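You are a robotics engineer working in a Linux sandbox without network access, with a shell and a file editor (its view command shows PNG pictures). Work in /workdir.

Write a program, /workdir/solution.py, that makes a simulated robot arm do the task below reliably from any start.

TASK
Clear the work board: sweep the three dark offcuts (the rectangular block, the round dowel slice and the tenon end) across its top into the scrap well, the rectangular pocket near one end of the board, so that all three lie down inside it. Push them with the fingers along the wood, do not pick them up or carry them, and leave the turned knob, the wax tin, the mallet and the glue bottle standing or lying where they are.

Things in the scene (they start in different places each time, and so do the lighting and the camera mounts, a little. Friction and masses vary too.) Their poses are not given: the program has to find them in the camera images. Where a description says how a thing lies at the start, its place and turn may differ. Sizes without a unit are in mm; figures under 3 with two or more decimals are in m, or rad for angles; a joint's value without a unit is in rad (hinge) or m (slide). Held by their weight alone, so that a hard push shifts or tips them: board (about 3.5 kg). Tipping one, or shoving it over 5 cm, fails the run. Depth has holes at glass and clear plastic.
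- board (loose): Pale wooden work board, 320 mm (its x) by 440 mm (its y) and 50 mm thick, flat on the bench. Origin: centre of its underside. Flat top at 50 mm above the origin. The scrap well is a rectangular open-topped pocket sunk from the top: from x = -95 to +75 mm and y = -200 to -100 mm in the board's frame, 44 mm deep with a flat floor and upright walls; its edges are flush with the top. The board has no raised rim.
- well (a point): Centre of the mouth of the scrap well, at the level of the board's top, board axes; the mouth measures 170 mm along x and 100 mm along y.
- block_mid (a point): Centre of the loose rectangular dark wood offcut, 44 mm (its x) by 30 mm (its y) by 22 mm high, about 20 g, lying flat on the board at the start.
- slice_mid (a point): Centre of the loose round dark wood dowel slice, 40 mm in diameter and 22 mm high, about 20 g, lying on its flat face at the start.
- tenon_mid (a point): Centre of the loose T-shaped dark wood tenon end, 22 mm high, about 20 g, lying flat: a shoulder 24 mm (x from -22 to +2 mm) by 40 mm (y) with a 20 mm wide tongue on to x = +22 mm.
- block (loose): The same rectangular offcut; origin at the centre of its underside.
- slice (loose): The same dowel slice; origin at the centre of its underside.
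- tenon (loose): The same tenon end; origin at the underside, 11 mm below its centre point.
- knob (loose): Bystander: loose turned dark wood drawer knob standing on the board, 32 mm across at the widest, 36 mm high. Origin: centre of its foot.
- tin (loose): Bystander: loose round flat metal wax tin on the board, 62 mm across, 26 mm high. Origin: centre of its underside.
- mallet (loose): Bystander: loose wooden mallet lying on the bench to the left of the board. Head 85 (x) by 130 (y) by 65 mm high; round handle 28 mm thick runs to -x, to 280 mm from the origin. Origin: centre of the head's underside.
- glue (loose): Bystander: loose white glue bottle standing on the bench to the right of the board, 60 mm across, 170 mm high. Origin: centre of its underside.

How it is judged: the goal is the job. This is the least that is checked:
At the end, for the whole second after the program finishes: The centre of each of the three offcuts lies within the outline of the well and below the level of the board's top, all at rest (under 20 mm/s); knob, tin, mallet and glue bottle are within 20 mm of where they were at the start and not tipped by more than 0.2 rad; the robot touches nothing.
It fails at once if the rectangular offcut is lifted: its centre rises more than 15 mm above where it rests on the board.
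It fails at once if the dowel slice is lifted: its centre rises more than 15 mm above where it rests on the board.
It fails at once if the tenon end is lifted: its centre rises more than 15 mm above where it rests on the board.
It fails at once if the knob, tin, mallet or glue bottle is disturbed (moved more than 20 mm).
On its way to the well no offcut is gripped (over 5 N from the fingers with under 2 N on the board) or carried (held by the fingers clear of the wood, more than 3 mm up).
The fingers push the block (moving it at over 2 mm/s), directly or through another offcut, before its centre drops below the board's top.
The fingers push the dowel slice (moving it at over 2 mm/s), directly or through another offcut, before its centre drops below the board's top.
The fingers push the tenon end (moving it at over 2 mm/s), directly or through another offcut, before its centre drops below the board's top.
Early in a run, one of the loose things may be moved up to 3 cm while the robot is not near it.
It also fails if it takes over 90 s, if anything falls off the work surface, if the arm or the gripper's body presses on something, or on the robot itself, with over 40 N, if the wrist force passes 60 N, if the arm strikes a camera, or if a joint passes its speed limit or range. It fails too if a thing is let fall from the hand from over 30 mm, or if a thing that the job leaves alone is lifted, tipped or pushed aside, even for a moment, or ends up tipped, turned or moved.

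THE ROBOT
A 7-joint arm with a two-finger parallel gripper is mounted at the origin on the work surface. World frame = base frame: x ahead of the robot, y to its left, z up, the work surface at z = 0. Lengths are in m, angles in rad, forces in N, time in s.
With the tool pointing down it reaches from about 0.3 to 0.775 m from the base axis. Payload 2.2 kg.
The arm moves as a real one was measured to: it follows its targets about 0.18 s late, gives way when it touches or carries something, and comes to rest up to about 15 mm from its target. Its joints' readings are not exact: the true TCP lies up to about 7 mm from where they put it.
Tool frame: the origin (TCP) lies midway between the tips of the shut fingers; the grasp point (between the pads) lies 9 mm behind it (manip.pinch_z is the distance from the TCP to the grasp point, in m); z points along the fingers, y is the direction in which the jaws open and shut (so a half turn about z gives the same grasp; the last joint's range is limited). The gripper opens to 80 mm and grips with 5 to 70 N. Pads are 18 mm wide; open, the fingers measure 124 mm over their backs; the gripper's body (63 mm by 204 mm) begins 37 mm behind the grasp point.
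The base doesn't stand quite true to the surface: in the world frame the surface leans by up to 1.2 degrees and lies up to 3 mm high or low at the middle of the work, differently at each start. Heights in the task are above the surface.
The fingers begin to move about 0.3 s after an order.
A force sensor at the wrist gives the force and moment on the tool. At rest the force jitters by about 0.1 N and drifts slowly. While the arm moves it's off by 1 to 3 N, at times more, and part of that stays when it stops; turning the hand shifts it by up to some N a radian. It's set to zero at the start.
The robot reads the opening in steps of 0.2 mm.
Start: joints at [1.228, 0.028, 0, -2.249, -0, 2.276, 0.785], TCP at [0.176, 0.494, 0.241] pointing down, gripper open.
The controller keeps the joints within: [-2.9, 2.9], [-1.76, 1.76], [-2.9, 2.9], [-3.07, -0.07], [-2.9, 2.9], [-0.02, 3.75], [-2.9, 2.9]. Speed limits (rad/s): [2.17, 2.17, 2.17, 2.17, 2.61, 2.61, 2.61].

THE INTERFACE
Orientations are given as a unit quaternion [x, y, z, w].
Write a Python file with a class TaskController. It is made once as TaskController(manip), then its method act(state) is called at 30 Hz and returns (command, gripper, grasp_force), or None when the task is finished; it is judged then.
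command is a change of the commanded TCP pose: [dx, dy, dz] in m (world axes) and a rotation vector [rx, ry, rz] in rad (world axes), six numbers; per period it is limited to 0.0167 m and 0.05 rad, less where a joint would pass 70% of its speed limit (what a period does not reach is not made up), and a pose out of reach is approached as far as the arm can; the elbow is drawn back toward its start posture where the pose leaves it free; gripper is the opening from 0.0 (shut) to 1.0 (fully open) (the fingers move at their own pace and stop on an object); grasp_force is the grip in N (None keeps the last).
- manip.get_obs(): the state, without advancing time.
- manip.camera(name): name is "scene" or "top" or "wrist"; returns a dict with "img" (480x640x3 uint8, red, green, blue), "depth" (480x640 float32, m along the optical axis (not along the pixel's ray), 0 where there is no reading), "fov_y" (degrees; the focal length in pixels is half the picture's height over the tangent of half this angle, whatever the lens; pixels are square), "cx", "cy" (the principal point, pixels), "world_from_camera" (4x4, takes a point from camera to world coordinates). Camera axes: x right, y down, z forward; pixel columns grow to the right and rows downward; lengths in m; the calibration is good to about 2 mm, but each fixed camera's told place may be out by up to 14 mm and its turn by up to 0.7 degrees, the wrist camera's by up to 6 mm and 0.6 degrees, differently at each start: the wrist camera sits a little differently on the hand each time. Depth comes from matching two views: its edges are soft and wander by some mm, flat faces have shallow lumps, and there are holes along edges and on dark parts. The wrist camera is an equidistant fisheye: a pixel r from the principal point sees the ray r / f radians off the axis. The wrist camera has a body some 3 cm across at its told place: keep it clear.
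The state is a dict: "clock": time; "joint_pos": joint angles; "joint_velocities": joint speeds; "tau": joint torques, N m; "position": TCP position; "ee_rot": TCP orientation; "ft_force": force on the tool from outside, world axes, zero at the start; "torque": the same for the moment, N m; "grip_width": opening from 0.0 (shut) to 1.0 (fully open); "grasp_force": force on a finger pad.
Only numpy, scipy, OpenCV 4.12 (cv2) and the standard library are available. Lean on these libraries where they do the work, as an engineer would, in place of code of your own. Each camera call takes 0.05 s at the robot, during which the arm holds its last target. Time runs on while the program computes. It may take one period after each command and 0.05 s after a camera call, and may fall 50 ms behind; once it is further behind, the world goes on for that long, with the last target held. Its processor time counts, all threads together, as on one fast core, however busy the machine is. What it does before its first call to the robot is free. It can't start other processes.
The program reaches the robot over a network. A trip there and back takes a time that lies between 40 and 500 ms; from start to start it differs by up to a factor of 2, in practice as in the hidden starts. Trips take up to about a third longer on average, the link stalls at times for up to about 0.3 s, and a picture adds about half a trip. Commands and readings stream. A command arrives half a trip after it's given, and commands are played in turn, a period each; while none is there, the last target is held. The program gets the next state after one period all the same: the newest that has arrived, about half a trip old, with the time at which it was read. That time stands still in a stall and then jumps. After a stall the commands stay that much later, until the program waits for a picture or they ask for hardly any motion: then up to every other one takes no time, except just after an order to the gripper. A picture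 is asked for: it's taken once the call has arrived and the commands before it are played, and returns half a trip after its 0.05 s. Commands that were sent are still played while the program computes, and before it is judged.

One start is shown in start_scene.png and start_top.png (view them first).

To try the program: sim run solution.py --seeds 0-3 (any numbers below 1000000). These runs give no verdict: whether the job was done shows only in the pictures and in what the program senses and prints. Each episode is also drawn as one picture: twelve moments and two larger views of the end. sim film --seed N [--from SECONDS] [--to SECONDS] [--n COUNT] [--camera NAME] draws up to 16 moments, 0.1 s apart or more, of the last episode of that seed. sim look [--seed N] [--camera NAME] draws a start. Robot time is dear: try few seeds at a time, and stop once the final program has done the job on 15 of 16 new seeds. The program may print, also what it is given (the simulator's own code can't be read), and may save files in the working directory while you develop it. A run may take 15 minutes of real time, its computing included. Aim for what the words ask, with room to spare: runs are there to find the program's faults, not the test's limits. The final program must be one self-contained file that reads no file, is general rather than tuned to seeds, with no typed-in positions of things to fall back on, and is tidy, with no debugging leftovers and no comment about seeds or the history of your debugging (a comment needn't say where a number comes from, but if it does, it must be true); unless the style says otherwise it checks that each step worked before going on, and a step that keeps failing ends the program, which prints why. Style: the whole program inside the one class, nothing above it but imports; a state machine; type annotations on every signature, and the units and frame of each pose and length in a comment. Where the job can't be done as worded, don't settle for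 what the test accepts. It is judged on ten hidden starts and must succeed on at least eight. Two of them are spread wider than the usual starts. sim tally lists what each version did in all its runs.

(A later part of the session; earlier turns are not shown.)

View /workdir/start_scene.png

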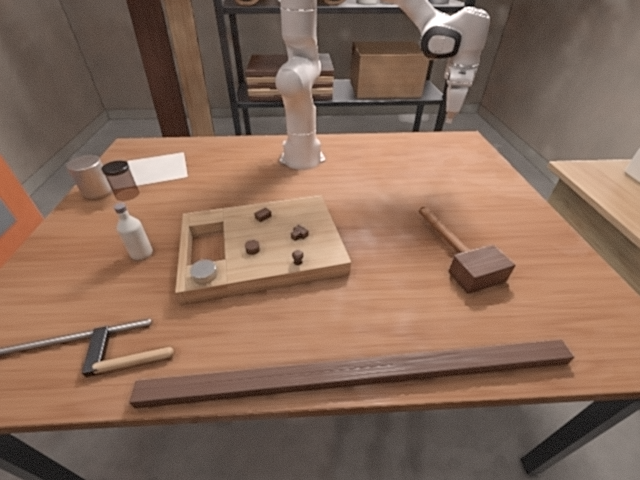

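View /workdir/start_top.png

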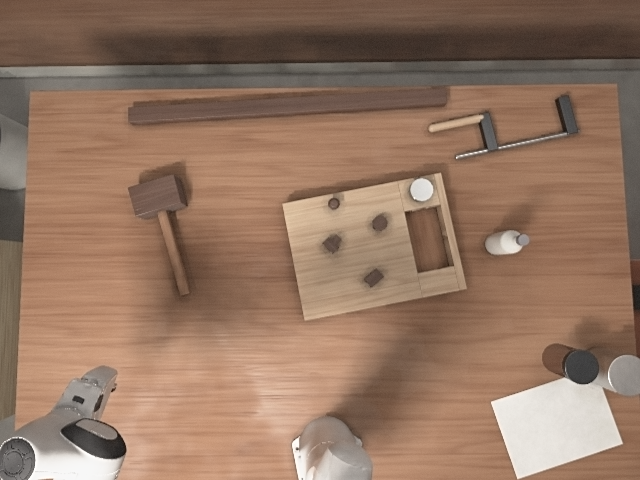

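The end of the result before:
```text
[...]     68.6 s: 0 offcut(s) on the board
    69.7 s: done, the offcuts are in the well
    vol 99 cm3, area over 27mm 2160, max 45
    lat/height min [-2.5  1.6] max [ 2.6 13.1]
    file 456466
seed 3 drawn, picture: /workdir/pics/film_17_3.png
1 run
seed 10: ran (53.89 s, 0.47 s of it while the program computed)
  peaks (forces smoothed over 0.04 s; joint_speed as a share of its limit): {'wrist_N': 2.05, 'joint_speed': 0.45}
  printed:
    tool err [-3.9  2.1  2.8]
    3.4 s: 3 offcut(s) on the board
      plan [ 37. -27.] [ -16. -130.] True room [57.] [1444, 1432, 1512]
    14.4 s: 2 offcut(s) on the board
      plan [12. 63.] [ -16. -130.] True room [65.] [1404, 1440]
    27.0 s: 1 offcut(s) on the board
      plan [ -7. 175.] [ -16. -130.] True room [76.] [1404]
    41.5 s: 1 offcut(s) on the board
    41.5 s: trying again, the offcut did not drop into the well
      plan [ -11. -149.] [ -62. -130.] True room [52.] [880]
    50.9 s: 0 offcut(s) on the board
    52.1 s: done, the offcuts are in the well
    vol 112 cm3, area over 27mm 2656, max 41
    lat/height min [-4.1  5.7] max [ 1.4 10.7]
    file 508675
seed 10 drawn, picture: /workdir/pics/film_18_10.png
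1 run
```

```bash
cd /workdir; cat solution.py; awk 'length>100' solution.py
```

```text
from collections import deque
from typing import Any, Callable, Optional

import cv2
import numpy as np
from scipy.cluster.vq import kmeans2
from scipy.ndimage import gaussian_filter1d, uniform_filter1d
from scipy.spatial.transform import Rotation


class TaskController:
    """Sweeps three offcuts into the scrap well, using the slightly parted fingers as a fork.

    States: START -> SURVEY -> AIM -> PLACE -> PUSH -> SURVEY ... -> CONFIRM -> DONE, or FAILED.
    A state runs when the motion queued before it has been sent; it checks the outcome of that
    motion, queues the next one and names the next state.

    Lengths are in m, angles in rad, times in s, forces in N. Frames:
      world: the robot's base frame.
      tool:  origin at the TCP, z along the fingers, y along the jaws' travel.
      board: the board's axes, with the origin at the centre of its TOP face.
    A hand pose is [x, y, z, yaw]: the TCP in the world frame, fingers pointing down, and the
    bearing of the tool's x axis.
    """

    # The board and what is on it (m, board frame).
    BOARD_SIZE = np.array([0.320, 0.440])
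    BOARD_THICKNESS = 0.050
    WELL_CENTRE = np.array([-0.010, -0.150])
    WELL_HALF = np.array([0.085, 0.050])
    WELL_DEPTH = 0.044
    OFFCUTS = 3
    OFFCUT_AREA = 1.5e-3  # m^2, as the depth camera's soft edges show it from above
    OFFCUT_VOLUME = 2.9e-5  # m^3
    OFFCUT_RADIUS = 0.028
    KNOB_RADIUS = 0.016

    # Height map (m, board frame).
    CELL = 0.002
    MAP_HALF = np.array([0.260, 0.320])

    # The hand (m, tool frame).
    FULL_OPENING = 0.080
    FORK_GAP = 0.018  # narrower than any part of an offcut, so none fits between the pads
    FORK_HALF = (0.009, 0.028)  # half size along x and y, up to the height of the knob
    BODY_HALF = (0.032, 0.102)  # half size of the gripper's body
    PAD_BACK_Z = -0.0185  # the ledge where a pad ends

    # TCP heights above the board's top, and the gap left behind an offcut on the way down (m).
    SURVEY_HEIGHT = 0.360
    AIM_HEIGHT = 0.090
    CLEAR_HEIGHT = 0.055
    PUSH_HEIGHT = 0.009
    STANDOFF = 0.011

    # Motion.
    PERIOD = 1 / 30  # s
    TRAVEL_SPEED = 0.33  # m/s
    PLACE_SPEED = 0.06  # m/s
    PUSH_SPEED = 0.075  # m/s
    DROP_SPEED = 0.15  # m/s: brisk over the well's edge, so an offcut lands clear of the wall
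    DROP_RUN = 0.125  # m: the end of the stroke that is made at DROP_SPEED
    TURN_SPEED = 1.0  # rad/s
    MAX_STEP = 0.016  # m a period
    TRIM_GAIN = 0.7  # 1/s
    STRETCHED_SPEED = 0.17  # m/s: beyond EASY_REACH the elbow has to turn much faster
    EASY_REACH = 0.68  # m from the base axis
    REACH = (0.30, 0.775)  # m from the base axis
    FORCE_LIMIT = 9.0  # N of change while placing or pushing

    # The arm: modified Denavit-Hartenberg rows (a in m, d in m, alpha in rad), and an
    # approximate model of how far joint friction holds it back from its targets.
    LINKS = ((0.0, 0.333, 0.0), (0.0, 0.0, -np.pi / 2), (0.0, 0.316, np.pi / 2),
             (0.0825, 0.0, np.pi / 2), (-0.0825, 0.384, -np.pi / 2), (0.0, 0.0, np.pi / 2),
             (0.088, 0.107, np.pi / 2))
    TOOL_LENGTH = 0.112  # m, flange to TCP
    JOINT_FRICTION = np.array([0.0, 0.70, 0.0, 1.25, 0.0, 0.35, 0.0])  # N m
    JOINT_STIFFNESS = np.diag([40.0, 30.0, 50.0, 25.0, 35.0, 25.0, 10.0])  # N m/rad
    FLANGE_STIFFNESS = np.diag([420.0] * 3 + [15.0] * 3)  # N/m and N m/rad

    # When to give up.
    MAX_SETBACKS = 5
    LAST_PUSH_TIME = 75.0  # s
    LAST_RETRY_TIME = 83.0  # s

    def __init__(self, manip: Any) -> None:
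        self.manip = manip
        self.states: dict[str, Callable[[], str]] = {
            "START": self.start, "SURVEY": self.survey, "AIM": self.aim, "PLACE": self.place,
            "PUSH": self.push, "CONFIRM": self.confirm,
        }
        self.state = "START"
        self.obs: dict[str, Any] = {}
        self.setbacks = 0

        self.goal = np.zeros(4)  # hand pose wanted now
        self.sent_position = np.zeros(3)  # m, world: TCP position commanded so far
        self.sent_rotation = Rotation.identity()  # world from tool, commanded so far
        self.sliding = np.zeros(7)  # -1 to 1: the way each joint was last asked to turn
        self.trim = np.zeros(3)  # m, world: offset that cancels the remaining tracking error
        self.queue: deque[np.ndarray] = deque()  # hand poses still to send, one a period
        self.trail: deque[np.ndarray] = deque(maxlen=36)  # recent wanted TCP positions (m, world)
        self.fine = False  # near the board: trim the position and watch the force
        self.rest_force = np.zeros(3)  # N, world

        self.camera_shift = np.zeros(3)  # m, wrist camera frame: true place minus told place
        self.board = np.eye(4)  # world from board
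        self.heights = np.zeros((0, 0))  # m, board frame: height map of the last survey
        self.tall = np.zeros((0, 2))  # m, board frame: cells high enough to meet the gripper's body
        # The push in hand: the offcut goes "from" "to", the TCP starts "behind" it (m, board
        # frame), and "into_well" tells a finishing push from a detour.
        self.move: dict[str, Any] = {}
        self.waited = 0.0  # s spent waiting for the fingers to settle
        self.left = self.OFFCUTS  # offcuts on the top at the last survey
        self.expect_drop = False  # the last push should have put one of them in the well

    # ------------------------------------------------------------------ state machine

    def act(self, state: dict[str, Any]) -> Optional[tuple[np.ndarray, float, float]]:
        self.obs = state
        if self.fine and np.linalg.norm(state["ft_force"] - self.rest_force) > self.FORCE_LIMIT:
            self.queue.clear()
            self.state = self.setback("the fingers met something firm")
        while not self.queue:
            if self.state not in self.states:
                return None
            self.state = self.states[self.state]()
        return self.next_command(), self.FORK_GAP / self.FULL_OPENING, 10.0

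    def start(self) -> str:
        """Calibrate the wrist camera on the fingers and find the board from overhead."""
        self.sent_position = np.array(self.obs["position"])
        self.sent_rotation = Rotation.from_quat(self.obs["ee_rot"])
        tool_x = self.sent_rotation.apply([1.0, 0.0, 0.0])
        self.goal = np.append(self.sent_position, np.arctan2(tool_x[1], tool_x[0]))
        for _ in range(self.MAX_SETBACKS):
            if self.calibrate_wrist_camera():
                break
        else:
            return self.fail("the wrist camera does not show the finger pads")
        for name in ("top", "top", "scene"):
            if self.locate_board(self.look(name)[0], tolerance=0.04):
                return self.go_survey()
        return self.fail("the fixed cameras do not show the board")

    def survey(self) -> str:
        """See the whole board, check the last push and choose the next."""
        points, colours = self.look("wrist")
        if not self.locate_board(points, tolerance=0.015):
            return self.setback("the board is not wholly in view")
        self.heights, colour_map = self.height_map(points, colours)
        self.tall = self.cell_centres()[self.heights > 0.045]
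        offcuts, bystanders = self.find_things(self.heights, colour_map)
        print(f"{self.obs['clock']:.1f} s: {len(offcuts)} offcut(s) on the board")
        if not offcuts:
            self.hold(0.6)
            return "CONFIRM"
        if len(offcuts) > self.OFFCUTS:
            return self.setback("more than three things look like offcuts")
        missed = self.expect_drop and len(offcuts) >= self.left
        self.left, self.expect_drop = len(offcuts), False
        if missed and not self.tolerate("the offcut did not drop into the well"):
            return "FAILED"
        if self.obs["clock"] > self.LAST_PUSH_TIME:
            return self.fail("there is no time for another push")
        move = self.plan(offcuts, bystanders)
        if move is None:
            return self.setback("no push keeps clear of the things to be left alone")
        self.move = move
        self.travel((self.hand_pose(move["from"], self.AIM_HEIGHT), self.TRAVEL_SPEED))
        self.hold(0.4)
        return "AIM"

    def aim(self) -> str:
        """Measure the offcut and the board's height from close by, then go down behind it."""
        points, colours = self.look("wrist")
        if not self.level_board(points):
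            return self.setback("the board is not where it was")
        offcuts, bystanders = self.find_things(*self.height_map(points, colours))
        shifts = [np.linalg.norm(cells.mean(0) - self.move["from"]) for cells in offcuts]
        if not shifts or min(shifts) > 0.012:
            return self.setback("the offcut is not where it was")
        cells = offcuts.pop(int(np.argmin(shifts)))
        centre = self.move["from"] = cells.mean(0)
        direction = self.unit(self.move["to"] - centre)
        self.move["behind"] = behind = centre - self.back_off(cells, direction[None]) * direction
        run = np.linalg.norm(self.move["to"] - behind)
        lane = (behind[None], direction[None])
        if (self.clearance([bystanders], *lane, run, self.FORK_HALF)[0] < 0.002
                or self.clearance(offcuts, *lane, 0.0, self.FORK_HALF)[0] <= 0.0):
            return self.setback("something is in the fingers' way")
        self.travel((self.hand_pose(behind, self.CLEAR_HEIGHT), 2 * self.PLACE_SPEED))
        self.hold(0.2)
        self.travel((self.hand_pose(behind, self.PUSH_HEIGHT), self.PLACE_SPEED))
        self.hold(0.5)
        self.rest_force = np.array(self.manip.get_obs()["ft_force"])
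        self.trail.clear()
        self.fine = True
        self.waited = 0.0
        return "PLACE"

    def place(self) -> str:
        """Wait until the fingers really stand behind the offcut, then push."""
        error = self.obs["position"] - self.goal[:3]  # m, world
        jaw_axis = np.array([-np.sin(self.goal[3]), np.cos(self.goal[3]), 0.0])
        if max(abs(error @ jaw_axis), abs(error[2])) > 0.0025 + 0.0015 * self.waited:
            if self.waited > 3.0:
                return self.setback("the fingers did not reach their place")
            self.waited += 0.1
            self.hold(0.1)
            return "PLACE"
        behind, end = self.move["behind"], self.move["to"]  # m, board
        direction = self.unit(end - behind)
        if self.move["into_well"]:
            gentle = max(np.linalg.norm(end - behind) - self.DROP_RUN, self.STANDOFF + 0.008)
            legs = [(behind + gentle * direction, self.PUSH_SPEED), (end, self.DROP_SPEED)]
        else:
            legs = [(end - self.OFFCUT_RADIUS * direction, self.PUSH_SPEED)]
        self.travel(*[(self.hand_pose(spot, self.PUSH_HEIGHT), speed) for spot, speed in legs])
        self.hold(0.2)
        return "PUSH"

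    def push(self) -> str:
        """The stroke is over: draw back from the offcut and rise to see what it did."""
        self.expect_drop = self.move["into_well"]
        if not self.expect_drop:
            direction = self.board[:3, :2] @ self.unit(self.move["to"] - self.move["from"])
            self.travel((self.goal - np.append(0.015 * direction, 0.0), self.PLACE_SPEED))
            self.hold(0.2)
        return self.go_survey()

    def confirm(self) -> str:
        """The top is clear: check that the well holds the offcuts and that they lie still."""
        before = self.heights
        self.heights, _ = self.height_map(*self.look("wrist"))
        well = self.in_well(self.cell_centres(), margin=0.005)
        filled = np.nan_to_num(self.heights[well] + self.WELL_DEPTH)  # m above the well's floor
        volume = filled[filled > 0.008].sum() * self.CELL ** 2  # m^3
        if volume < (self.OFFCUTS - 0.35) * self.OFFCUT_VOLUME:
            return self.setback("the well holds less than three offcuts")
        changed = np.abs(np.nan_to_num(self.heights - before)) > 0.012
        if np.count_nonzero(changed & well) * self.CELL ** 2 > 0.15 * self.OFFCUT_AREA:
            if not self.tolerate("something still moves in the well"):
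                return "FAILED"
            self.hold(0.6)
            return "CONFIRM"
        print(f"{self.obs['clock']:.1f} s: done, the offcuts are in the well")
        return "DONE"

    def go_survey(self) -> str:
        """Rise clear and go to where the wrist camera's wide side spans the board's length."""
        self.fine = False
        yaw = (np.arctan2(self.board[1, 0], self.board[0, 0]) + np.pi / 2) % np.pi - np.pi / 2
        lead = 0.025 * np.array([np.cos(yaw), np.sin(yaw)])  # m, world: centres the view
        height = self.SURVEY_HEIGHT + 0.015 * self.setbacks
        top = self.board[:3, 3]  # m, world
        clear = self.goal.copy()
        clear[2] = max(clear[2], top[2] + self.AIM_HEIGHT)
        lookout = np.array([*(top[:2] + lead), top[2] + height, yaw])
        lookout[:2] *= min(1.0, (self.EASY_REACH - 0.01) / np.linalg.norm(lookout[:2]))
        self.travel((clear, self.TRAVEL_SPEED / 2), (lookout, self.TRAVEL_SPEED))
        self.hold(0.4)
        return "SURVEY"

    def setback(self, reason: str) -> str:
        """A step went wrong: withdraw, and start over from a survey unless it keeps happening."""
        self.go_survey()
        return "SURVEY" if self.tolerate(reason) else "FAILED"

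    def tolerate(self, reason: str) -> bool:
        """Count a failed step and tell whether to go on."""
        self.setbacks += 1
        if self.setbacks > self.MAX_SETBACKS or self.obs["clock"] > self.LAST_RETRY_TIME:
            self.fail(reason)
            return False
        print(f"{self.obs['clock']:.1f} s: trying again, {reason}")
        return True

    def fail(self, reason: str) -> str:
        print(f"{self.obs['clock']:.1f} s: giving up, {reason}")
        return "FAILED"

    # ------------------------------------------------------------------ motion

    def hand_pose(self, spot: np.ndarray, height: float) -> np.ndarray:
        """Hand pose with the TCP at spot, height (m, board frame), square to the push in hand."""
        direction = self.board[:2, :2] @ (self.move["to"] - self.move["from"])  # world
        # The camera trails the fingers where the last joint's range allows it.
        yaw = np.arctan2(-direction[1], -direction[0])
        if yaw < -1.0:
            yaw += np.pi
        return np.append((self.board @ [*spot, height, 1.0])[:3], yaw)

    def travel(self, *legs: tuple[np.ndarray, float]) -> None:
        """Queue straight moves, each to a hand pose at a speed (m/s), eased at ends and corners."""
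        ease = 9  # periods
        path = [self.queue[-1] if self.queue else self.goal] * (ease // 2 + 1)
        for pose, speed in legs:
            step = pose - path[-1]
            if max(np.linalg.norm(pose[:2]), np.linalg.norm(path[-1][:2])) > self.EASY_REACH:
                speed = min(speed, self.STRETCHED_SPEED)
            duration = max(np.linalg.norm(step[:3]) / speed, abs(step[3]) / self.TURN_SPEED)
< truncated lines 303-381 >
... told place by where it sees the faces of the open finger pads."""
        shot = self.manip.camera("wrist")
        pose = shot["world_from_camera"]
        tool_axes = Rotation.from_quat(self.obs["ee_rot"]).as_matrix()
        points = self.back_project(shot, fisheye=True)[shot["depth"] > 0]
        points = (points @ pose[:3, :3].T + pose[:3, 3] - self.obs["position"]) @ tool_axes  # tool
        half_gap = self.obs["grip_width"] * self.FULL_OPENING / 2
        faces = []
        for side in (-1.0, 1.0):
            offsets = points - [0.0, side * (half_gap + 0.004), -0.014]
            pad = points[np.all(np.abs(offsets) < [0.020, 0.016, 0.014], axis=1)]
            if len(pad) < 300:
                return False
            faces.append([self.densest(values) for values in pad.T])
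        error = np.mean(faces, axis=0) - [self.FORK_HALF[0], 0.0, self.PAD_BACK_Z]  # m, tool
        self.camera_shift = -pose[:3, :3].T @ tool_axes @ error
        return bool(np.linalg.norm(error) < 0.012)

    @staticmethod
    def densest(values: np.ndarray) -> float:
        """The most frequent of some lengths (m): where a flat face lies along an axis."""
        counts, edges = np.histogram(values, np.arange(values.min(), values.max() + 4e-4, 2e-4))
        return float(edges[np.argmax(gaussian_filter1d(counts.astype(float), 3.0))] + 1e-4)

    @staticmethod
    def fit_plane(points: np.ndarray, band: float) -> Optional[np.ndarray]:
        """[a, b, c] of the plane z = a x + b y + c that most points (m) lie within band (m) of."""
        if len(points) < 1000:
            return None
        points = points[::len(points) // 10000 + 1]
        design = np.column_stack([points[:, :2], np.ones(len(points))])
        near = np.abs(points[:, 2] - np.median(points[:, 2])) < 4 * band
        for width in (3 * band, 2 * band, band, band):
            plane = np.linalg.lstsq(design[near], points[near, 2], rcond=None)[0]
            near = np.abs(points[:, 2] - design @ plane) < width
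        return plane

    def locate_board(self, points: np.ndarray, tolerance: float) -> bool:
        """Set the board's pose from points (m, world), if its size is within tolerance (m)."""
        points = points[(np.abs(points[:, 0] - 0.55) < 0.45) & (np.abs(points[:, 1]) < 0.55)]
        bench = self.fit_plane(points[np.abs(points[:, 2]) < 0.035], band=0.005)
        if bench is None:
            return False
        above_bench = points[:, 2] - points[:, :2] @ bench[:2] - bench[2]
        high = above_bench > self.BOARD_THICKNESS - 0.010
        points, level = points[high], above_bench[high] < self.BOARD_THICKNESS + 0.010
        if np.count_nonzero(level) < 1000:
            return False

        # The board is the largest patch at its height with nothing taller on it.
        cell = 0.004  # m
        index = ((points[:, :2] - points[:, :2].min(0)) / cell).astype(int)
        mask = np.zeros(index.max(0) + 1, np.uint8)
        mask[tuple(index[level].T)] = 1
        mask[tuple(index[~level].T)] = 0
        mask = cv2.morphologyEx(mask, cv2.MORPH_OPEN, np.ones((3, 3), np.uint8))
        count, labels, stats, _ = cv2.connectedComponentsWithStats(mask)
        if count < 2:
            return False
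        top = points[labels[tuple(index.T)] == 1 + np.argmax(stats[1:, cv2.CC_STAT_AREA])]
        plane = self.fit_plane(top, band=0.003)
        if plane is None:
            return False
        centre, size, degrees = cv2.minAreaRect(top[:, :2].astype(np.float32))
        yaw = np.radians(degrees) + (np.pi / 2 if size[0] > size[1] else 0.0)
        blur = 0.007  # m that the soft depth edges add to the outline
        if np.abs(np.sort(size) - blur - self.BOARD_SIZE).max() > tolerance:
            return False

        # Of the two ways round, the right one has no top face where the well is.
        normal = self.unit(np.array([-plane[0], -plane[1], 1.0]))
        x_axis = self.unit(np.cross([-np.sin(yaw), np.cos(yaw), 0.0], normal))
        axes = np.column_stack([x_axis, np.cross(normal, x_axis), normal])
        origin = np.array([*centre, plane @ [*centre, 1.0]])
        spots = ((top - origin) @ axes)[:, :2]
        if self.in_well(spots, 0.0).sum() > self.in_well(-spots, 0.0).sum():
            axes[:, :2] *= -1
        self.board[:3, :3], self.board[:3, 3] = axes, origin
        return True

    def level_board(self, points: np.ndarray) -> bool:
        """Set the board's height from the points (m, world) of its top around the offcut."""
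        local = (points - self.board[:3, 3]) @ self.board[:3, :3]
        near = np.linalg.norm(local[:, :2] - self.move["from"], axis=1) < 0.07
        levels = local[near & (np.abs(local[:, 2]) < 0.010), 2]
        if len(levels) < 2000:
            return False
        self.board[2, 3] += np.median(levels)
        return True

    def height_map(self, points: np.ndarray, colours: np.ndarray) -> tuple[np.ndarray, np.ndarray]:
        """Per cell, the height (m, board frame; NaN if unseen) and colour of its highest point."""
        local = (points - self.board[:3, 3]) @ self.board[:3, :3]
        inside = np.flatnonzero(np.all(np.abs(local[:, :2]) < self.MAP_HALF - 1e-6, axis=1))
        inside = inside[np.argsort(local[inside, 2])]
        index = tuple(((local[inside, :2] + self.MAP_HALF) / self.CELL).astype(int).T)
        heights = np.full(self.cell_centres().shape[:2], np.nan)
        colour_map = np.zeros((*heights.shape, 3))
        heights[index], colour_map[index] = local[inside, 2], colours[inside]
        return heights, colour_map

    def cell_centres(self) -> np.ndarray:
        """x, y (m, board frame) of every cell of the height map."""
        shape = np.round(2 * self.MAP_HALF / self.CELL).astype(int)
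        return (np.moveaxis(np.indices(shape), 0, -1) + 0.5) * self.CELL - self.MAP_HALF

    def in_well(self, spots: np.ndarray, margin: float) -> np.ndarray:
        """Which spots (m, board frame) lie at least margin (m) inside the well's outline."""
        return np.all(np.abs(spots - self.WELL_CENTRE) < self.WELL_HALF - margin, axis=-1)

    def find_things(self, heights: np.ndarray,
                    colour_map: np.ndarray) -> tuple[list[np.ndarray], np.ndarray]:
        """The cells (m, board frame) of each offcut on the top, and of all else that stands up."""
        spots = self.cell_centres()
        on_board = np.all(np.abs(spots) < self.BOARD_SIZE / 2, axis=-1)
        over_well = self.in_well(spots, margin=-0.010)
        raised = self.tidy(heights > np.where(on_board, 0.012, 0.005))
        # Beyond the edge, only an overhanging offcut counts: the mallet's head is lower than that.
        by_board = np.all(np.abs(spots) < self.BOARD_SIZE / 2 + 0.020, axis=-1)
        candidates = raised & (on_board | by_board & (heights > 0.019))

        # Only the knob is taller than 30 mm.
        tall = self.tidy(heights > 0.030) & candidates & ~over_well
        count, labels = cv2.connectedComponents(tall.astype(np.uint8))
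        for label in range(1, count):
            knob = spots[labels == label].mean(0)
            candidates &= np.linalg.norm(spots - knob, axis=-1) > self.KNOB_RADIUS + 0.005

        offcuts = []
        count, labels = cv2.connectedComponents(self.tidy(candidates).astype(np.uint8))
        for label in range(1, count):
            blob = labels == label
            cells = spots[blob]
            share = len(cells) * self.CELL ** 2 / self.OFFCUT_AREA
            if over_well[blob].mean() > 0.5:
                is_offcut = share > 0.2  # it lies on another one and sticks out of the well
            else:
                is_offcut = (share > 0.45 and on_board[blob].mean() > 0.5
                             and not self.is_tin(cells, heights[blob], colour_map[blob]))
            if not is_offcut:
                continue
            raised &= cv2.dilate(blob.astype(np.uint8), np.ones((5, 5), np.uint8)) == 0
            pieces = max(1, round(share))
            seeds = cells[np.linspace(0, len(cells) - 1, pieces).astype(int)]
            owner = kmeans2(cells, seeds, minit="matrix")[1]
            offcuts.extend(cells[owner == piece] for piece in range(pieces))
        return offcuts, spots[self.tidy(raised) & ~self.in_well(spots, margin=0.0)]

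    def is_tin(self, cells: np.ndarray, heights: np.ndarray, colours: np.ndarray) -> bool:
        """Whether a blob (m, board frame) is a wide disc, or grey and taller than an offcut."""
        area = len(cells) * self.CELL ** 2  # m^2
        radius = cv2.minEnclosingCircle(cells.astype(np.float32))[1]  # m
        red, _, blue = np.median(colours, axis=0)
        wide_disc = area > 1.6 * self.OFFCUT_AREA and area > 0.78 * np.pi * radius ** 2
        return bool(wide_disc or (blue > 0.8 * red and np.nanmedian(heights) > 0.0235))

    @staticmethod
    def tidy(mask: np.ndarray) -> np.ndarray:
        """The mask without specks and pinholes."""
        kernel = np.ones((3, 3), np.uint8)
        closed = cv2.morphologyEx(mask.astype(np.uint8), cv2.MORPH_CLOSE, kernel)
        return cv2.morphologyEx(closed, cv2.MORPH_OPEN, kernel) > 0

    # ------------------------------------------------------------------ planning

    def plan(self, offcuts: list[np.ndarray], bystanders: np.ndarray) -> Optional[dict[str, Any]]:
        """The best straight push, "from" and "to" (m, board frame): into the well if one is
        clear, else to a spot from which one is."""
        drops, drop_costs = self.drop_spots()
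        bearings = np.radians(np.arange(0, 360, 10))
        headings = np.column_stack([np.cos(bearings), np.sin(bearings)])
        best, best_cost = None, np.inf
        for number, cells in enumerate(offcuts):
            centre = cells.mean(0)
            others = offcuts[:number] + offcuts[number + 1:]
            # Offcuts near the well go first: they stand in the way of the rest.
            order_cost = 4.0 * np.linalg.norm(centre - self.WELL_CENTRE)
            costs = self.push_costs(cells, drops, others, bystanders) + drop_costs + order_cost
            if costs.min() < best_cost:
                best_cost = costs.min()
                best = {"from": centre, "to": drops[np.argmin(costs)], "into_well": True}
            detour_cost = 4.0 + order_cost
            if best_cost < detour_cost:
                continue
            stops = np.vstack([centre + length * headings for length in (0.05, 0.09, 0.13)])
            stops = stops[np.all(np.abs(stops) < self.BOARD_SIZE / 2 - 0.04, axis=1)
                          & (stops[:, 1] > self.WELL_CENTRE[1] + self.WELL_HALF[1] + 0.035)]
            for stop, cost in zip(stops, self.push_costs(cells, stops, others, bystanders)):
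                if detour_cost + cost >= best_cost:
                    continue
                onward = drop_costs + self.push_costs(cells + stop - centre, drops, others, bystanders)
                if detour_cost + cost + onward.min() < best_cost:
                    best_cost = detour_cost + cost + onward.min()
                    best = {"from": centre, "to": stop, "into_well": False}
        return best

    def drop_spots(self) -> tuple[np.ndarray, np.ndarray]:
        """Where in the well a push may end (m, board frame), and the cost of each spot."""
        across = np.linspace(-0.052, 0.040, 9)  # m from the well's centre, shy of the tin's end
        drops = self.WELL_CENTRE + np.column_stack([across, np.full_like(across, 0.020)])
        spots = self.cell_centres()
        well = self.in_well(spots, margin=0.005)
        taken = self.heights[well] > 0.010 - self.WELL_DEPTH
        crowding = [taken[np.abs(spots[well][:, 0] - x) < 0.026].mean() for x in drops[:, 0]]
        # The two ends and the middle leave room for all three side by side.
        off_slot = np.abs(across[:, None] - across[::4]).min(axis=1)
        return drops, 14.0 * np.array(crowding) + 25.0 * off_slot

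    def push_costs(self, cells: np.ndarray, ends: np.ndarray, others: list[np.ndarray],
                   bystanders: np.ndarray) -> np.ndarray:
        """Cost of pushing an offcut straight to each end (all m, board frame); inf if unsafe."""
        centre = cells.mean(0)
        directions = self.unit(ends - centre)
        behind = centre - self.back_off(cells, directions)[:, None] * directions
        lanes = (behind, directions)
        runs = np.linalg.norm(ends - behind, axis=1)
        reach = np.linalg.norm(behind @ self.board[:2, :2].T + self.board[:2, 3], axis=1)
        room = self.clearance([bystanders], *lanes, runs, self.FORK_HALF)
        room_offcuts = self.clearance(others, *lanes, runs, self.FORK_HALF)
        # Once under way the offcut may ride off-centre on the fork, so it wants a wider lane.
        lead_in = np.minimum(0.085, runs)  # m
        room_ahead = self.clearance([bystanders], behind + lead_in[:, None] * directions,
                                    directions, runs - lead_in, self.FORK_HALF) - 0.010
        costs = (12.0 * np.clip(1 - np.minimum(room, room_ahead) / 0.028, 0, 1) ** 2
                 + 6.0 * np.clip(1 - room_offcuts / 0.015, 0, 1) ** 2
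                 + 1.5 * directions[:, 0] ** 2)
        safe = ((room > 0.005)
                & (self.clearance(others, *lanes, 0.0, self.FORK_HALF) > 0.003)
                & (self.clearance([self.tall], *lanes, runs, self.BODY_HALF) > 0.020)
                & (reach > self.REACH[0]) & (reach < self.REACH[1])
                & (np.linalg.norm(ends - centre, axis=1) > 0.015))
        return np.where(safe, costs, np.inf)

    def back_off(self, cells: np.ndarray, directions: np.ndarray) -> np.ndarray:
        """How far (m) behind an offcut's centre the TCP comes down, for each push direction."""
        rear = -((cells - cells.mean(0)) @ directions.T).min(axis=0)
        return rear + self.STANDOFF + self.FORK_HALF[0]

    @staticmethod
    def clearance(things: list[np.ndarray], starts: np.ndarray, directions: np.ndarray,
                  runs: np.ndarray | float, half: tuple[float, float]) -> np.ndarray:
        """Least gap between the things' cells and a rectangle of that half size, swept from each
        start along its direction for its run (all m, board frame)."""
        offsets = np.vstack([np.zeros((0, 2)), *things])[:, None] - starts
        along = np.sum(offsets * directions, axis=-1)
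        across = np.sum(offsets * directions[:, ::-1] * [-1, 1], axis=-1)
        gaps = np.hypot(np.maximum(np.abs(along - runs / 2) - runs / 2 - half[0], 0.0),
                        np.maximum(np.abs(across) - half[1], 0.0))
        return gaps.min(axis=0, initial=1.0)

    @staticmethod
    def unit(vectors: np.ndarray) -> np.ndarray:
        """The vectors (along the last axis) scaled to length one."""
        return vectors / np.maximum(np.linalg.norm(vectors, axis=-1, keepdims=True), 1e-9)
                onward = drop_costs + self.push_costs(cells + stop - centre, drops, others, bystanders)
```

```bash
cd /workdir; python3 - <<'E'
s=open('solution.py').read()
def rep(a,b):
    global s
    assert s.count(a)==1,a
    s=s.replace(a,b)
rep('''                onward = drop_costs + self.push_costs(cells + stop - centre, drops, others, bystanders)
                if detour_cost + cost + onward.min() < best_cost:
                    best_cost = detour_cost + cost + onward.min()
''','''                onward = self.push_costs(cells + stop - centre, drops, others, bystanders)
                total = detour_cost + cost + np.min(onward + drop_costs)
                if total < best_cost:
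                    best_cost = total
''')
rep("            if best_cost < detour_cost:\n","            if best_cost < detour_cost or self.in_well(centre, margin=0.0):\n")
open('solution.py','w').write(s)
E
awk 'length>100' solution.py; sim run solution.py --seeds 100-107
```

```text
seed 100: ran (38.23 s, 0.17 s of it while the program computed)
  peaks (forces smoothed over 0.04 s; joint_speed as a share of its limit): {'wrist_N': 1.96, 'joint_speed': 0.44}
  printed:
    3.4 s: 3 offcut(s) on the board
    13.2 s: 2 offcut(s) on the board
    25.0 s: 1 offcut(s) on the board
    35.7 s: 0 offcut(s) on the board
    36.5 s: done, the offcuts are in the well
seed 101: ran (40.56 s, 0.41 s of it while the program computed)
  peaks (forces smoothed over 0.04 s; joint_speed as a share of its limit): {'wrist_N': 1.93, 'joint_speed': 0.45}
  printed:
    3.4 s: 3 offcut(s) on the board
    15.2 s: 2 offcut(s) on the board
    26.3 s: 1 offcut(s) on the board
    38.0 s: 0 offcut(s) on the board
    39.0 s: done, the offcuts are in the well
seed 102: ran (45.19 s, 0.16 s of it while the program computed)
  peaks (forces smoothed over 0.04 s; joint_speed as a share of its limit): {'wrist_N': 1.8, 'joint_speed': 0.44}
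  printed:
    3.2 s: 3 offcut(s) on the board
    13.0 s: 2 offcut(s) on the board
    25.6 s: 1 offcut(s) on the board
    28.4 s: trying again, the offcut is not where it was
    31.2 s: 1 offcut(s) on the board
    42.4 s: 0 offcut(s) on the board
    43.5 s: done, the offcuts are in the well
seed 103: ran (37.86 s, 0.28 s of it while the program computed)
  peaks (forces smoothed over 0.04 s; joint_speed as a share of its limit): {'wrist_N': 2.22, 'joint_speed': 0.46}
  printed:
    3.0 s: 3 offcut(s) on the board
    15.4 s: 2 offcut(s) on the board
    24.4 s: 1 offcut(s) on the board
    35.3 s: 0 offcut(s) on the board
    36.2 s: done, the offcuts are in the well
seed 104: ran (41.0 s, 0.17 s of it while the program computed)
  peaks (forces smoothed over 0.04 s; joint_speed as a share of its limit): {'wrist_N': 1.95, 'joint_speed': 0.45}
  printed:
    3.4 s: 3 offcut(s) on the board
    14.7 s: 2 offcut(s) on the board
    27.4 s: 1 offcut(s) on the board
    38.1 s: 0 offcut(s) on the board
    39.2 s: done, the offcuts are in the well
seed 105: ran (40.67 s, 0.12 s of it while the program computed)
  peaks (forces smoothed over 0.04 s; joint_speed as a share of its limit): {'wrist_N': 1.95, 'joint_speed': 0.48}
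  printed:
    3.3 s: 3 offcut(s) on the board
    13.3 s: 2 offcut(s) on the board
    25.7 s: 1 offcut(s) on the board
    38.1 s: 0 offcut(s) on the board
    39.0 s: done, the offcuts are in the well
seed 106: ran (39.75 s, 0.12 s of it while the program computed)
  peaks (forces smoothed over 0.04 s; joint_speed as a share of its limit): {'wrist_N': 1.99, 'joint_speed': 0.45}
  printed:
    3.4 s: 3 offcut(s) on the board
    15.4 s: 2 offcut(s) on the board
    25.7 s: 1 offcut(s) on the board
    37.0 s: 0 offcut(s) on the board
    38.0 s: done, the offcuts are in the well
seed 107: ran (38.73 s)
  peaks (forces smoothed over 0.04 s; joint_speed as a share of its limit): {'wrist_N': 1.87, 'joint_speed': 0.46}
  printed:
    3.4 s: 3 offcut(s) on the board
    13.7 s: 2 offcut(s) on the board
    24.0 s: 1 offcut(s) on the board
    35.8 s: 0 offcut(s) on the board
    36.9 s: done, the offcuts are in the well
seed 100 drawn, picture: /workdir/pics/film_26_100.png
seed 101 drawn, picture: /workdir/pics/film_26_101.png
seed 102 drawn, picture: /workdir/pics/film_26_102.png
seed 103 drawn, picture: /workdir/pics/film_26_103.png
seed 104 drawn, picture: /workdir/pics/film_26_104.png
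seed 105 drawn, picture: /workdir/pics/film_26_105.png
seed 106 drawn, picture: /workdir/pics/film_26_106.png
seed 107 drawn, picture: /workdir/pics/film_26_107.png
8 run
```

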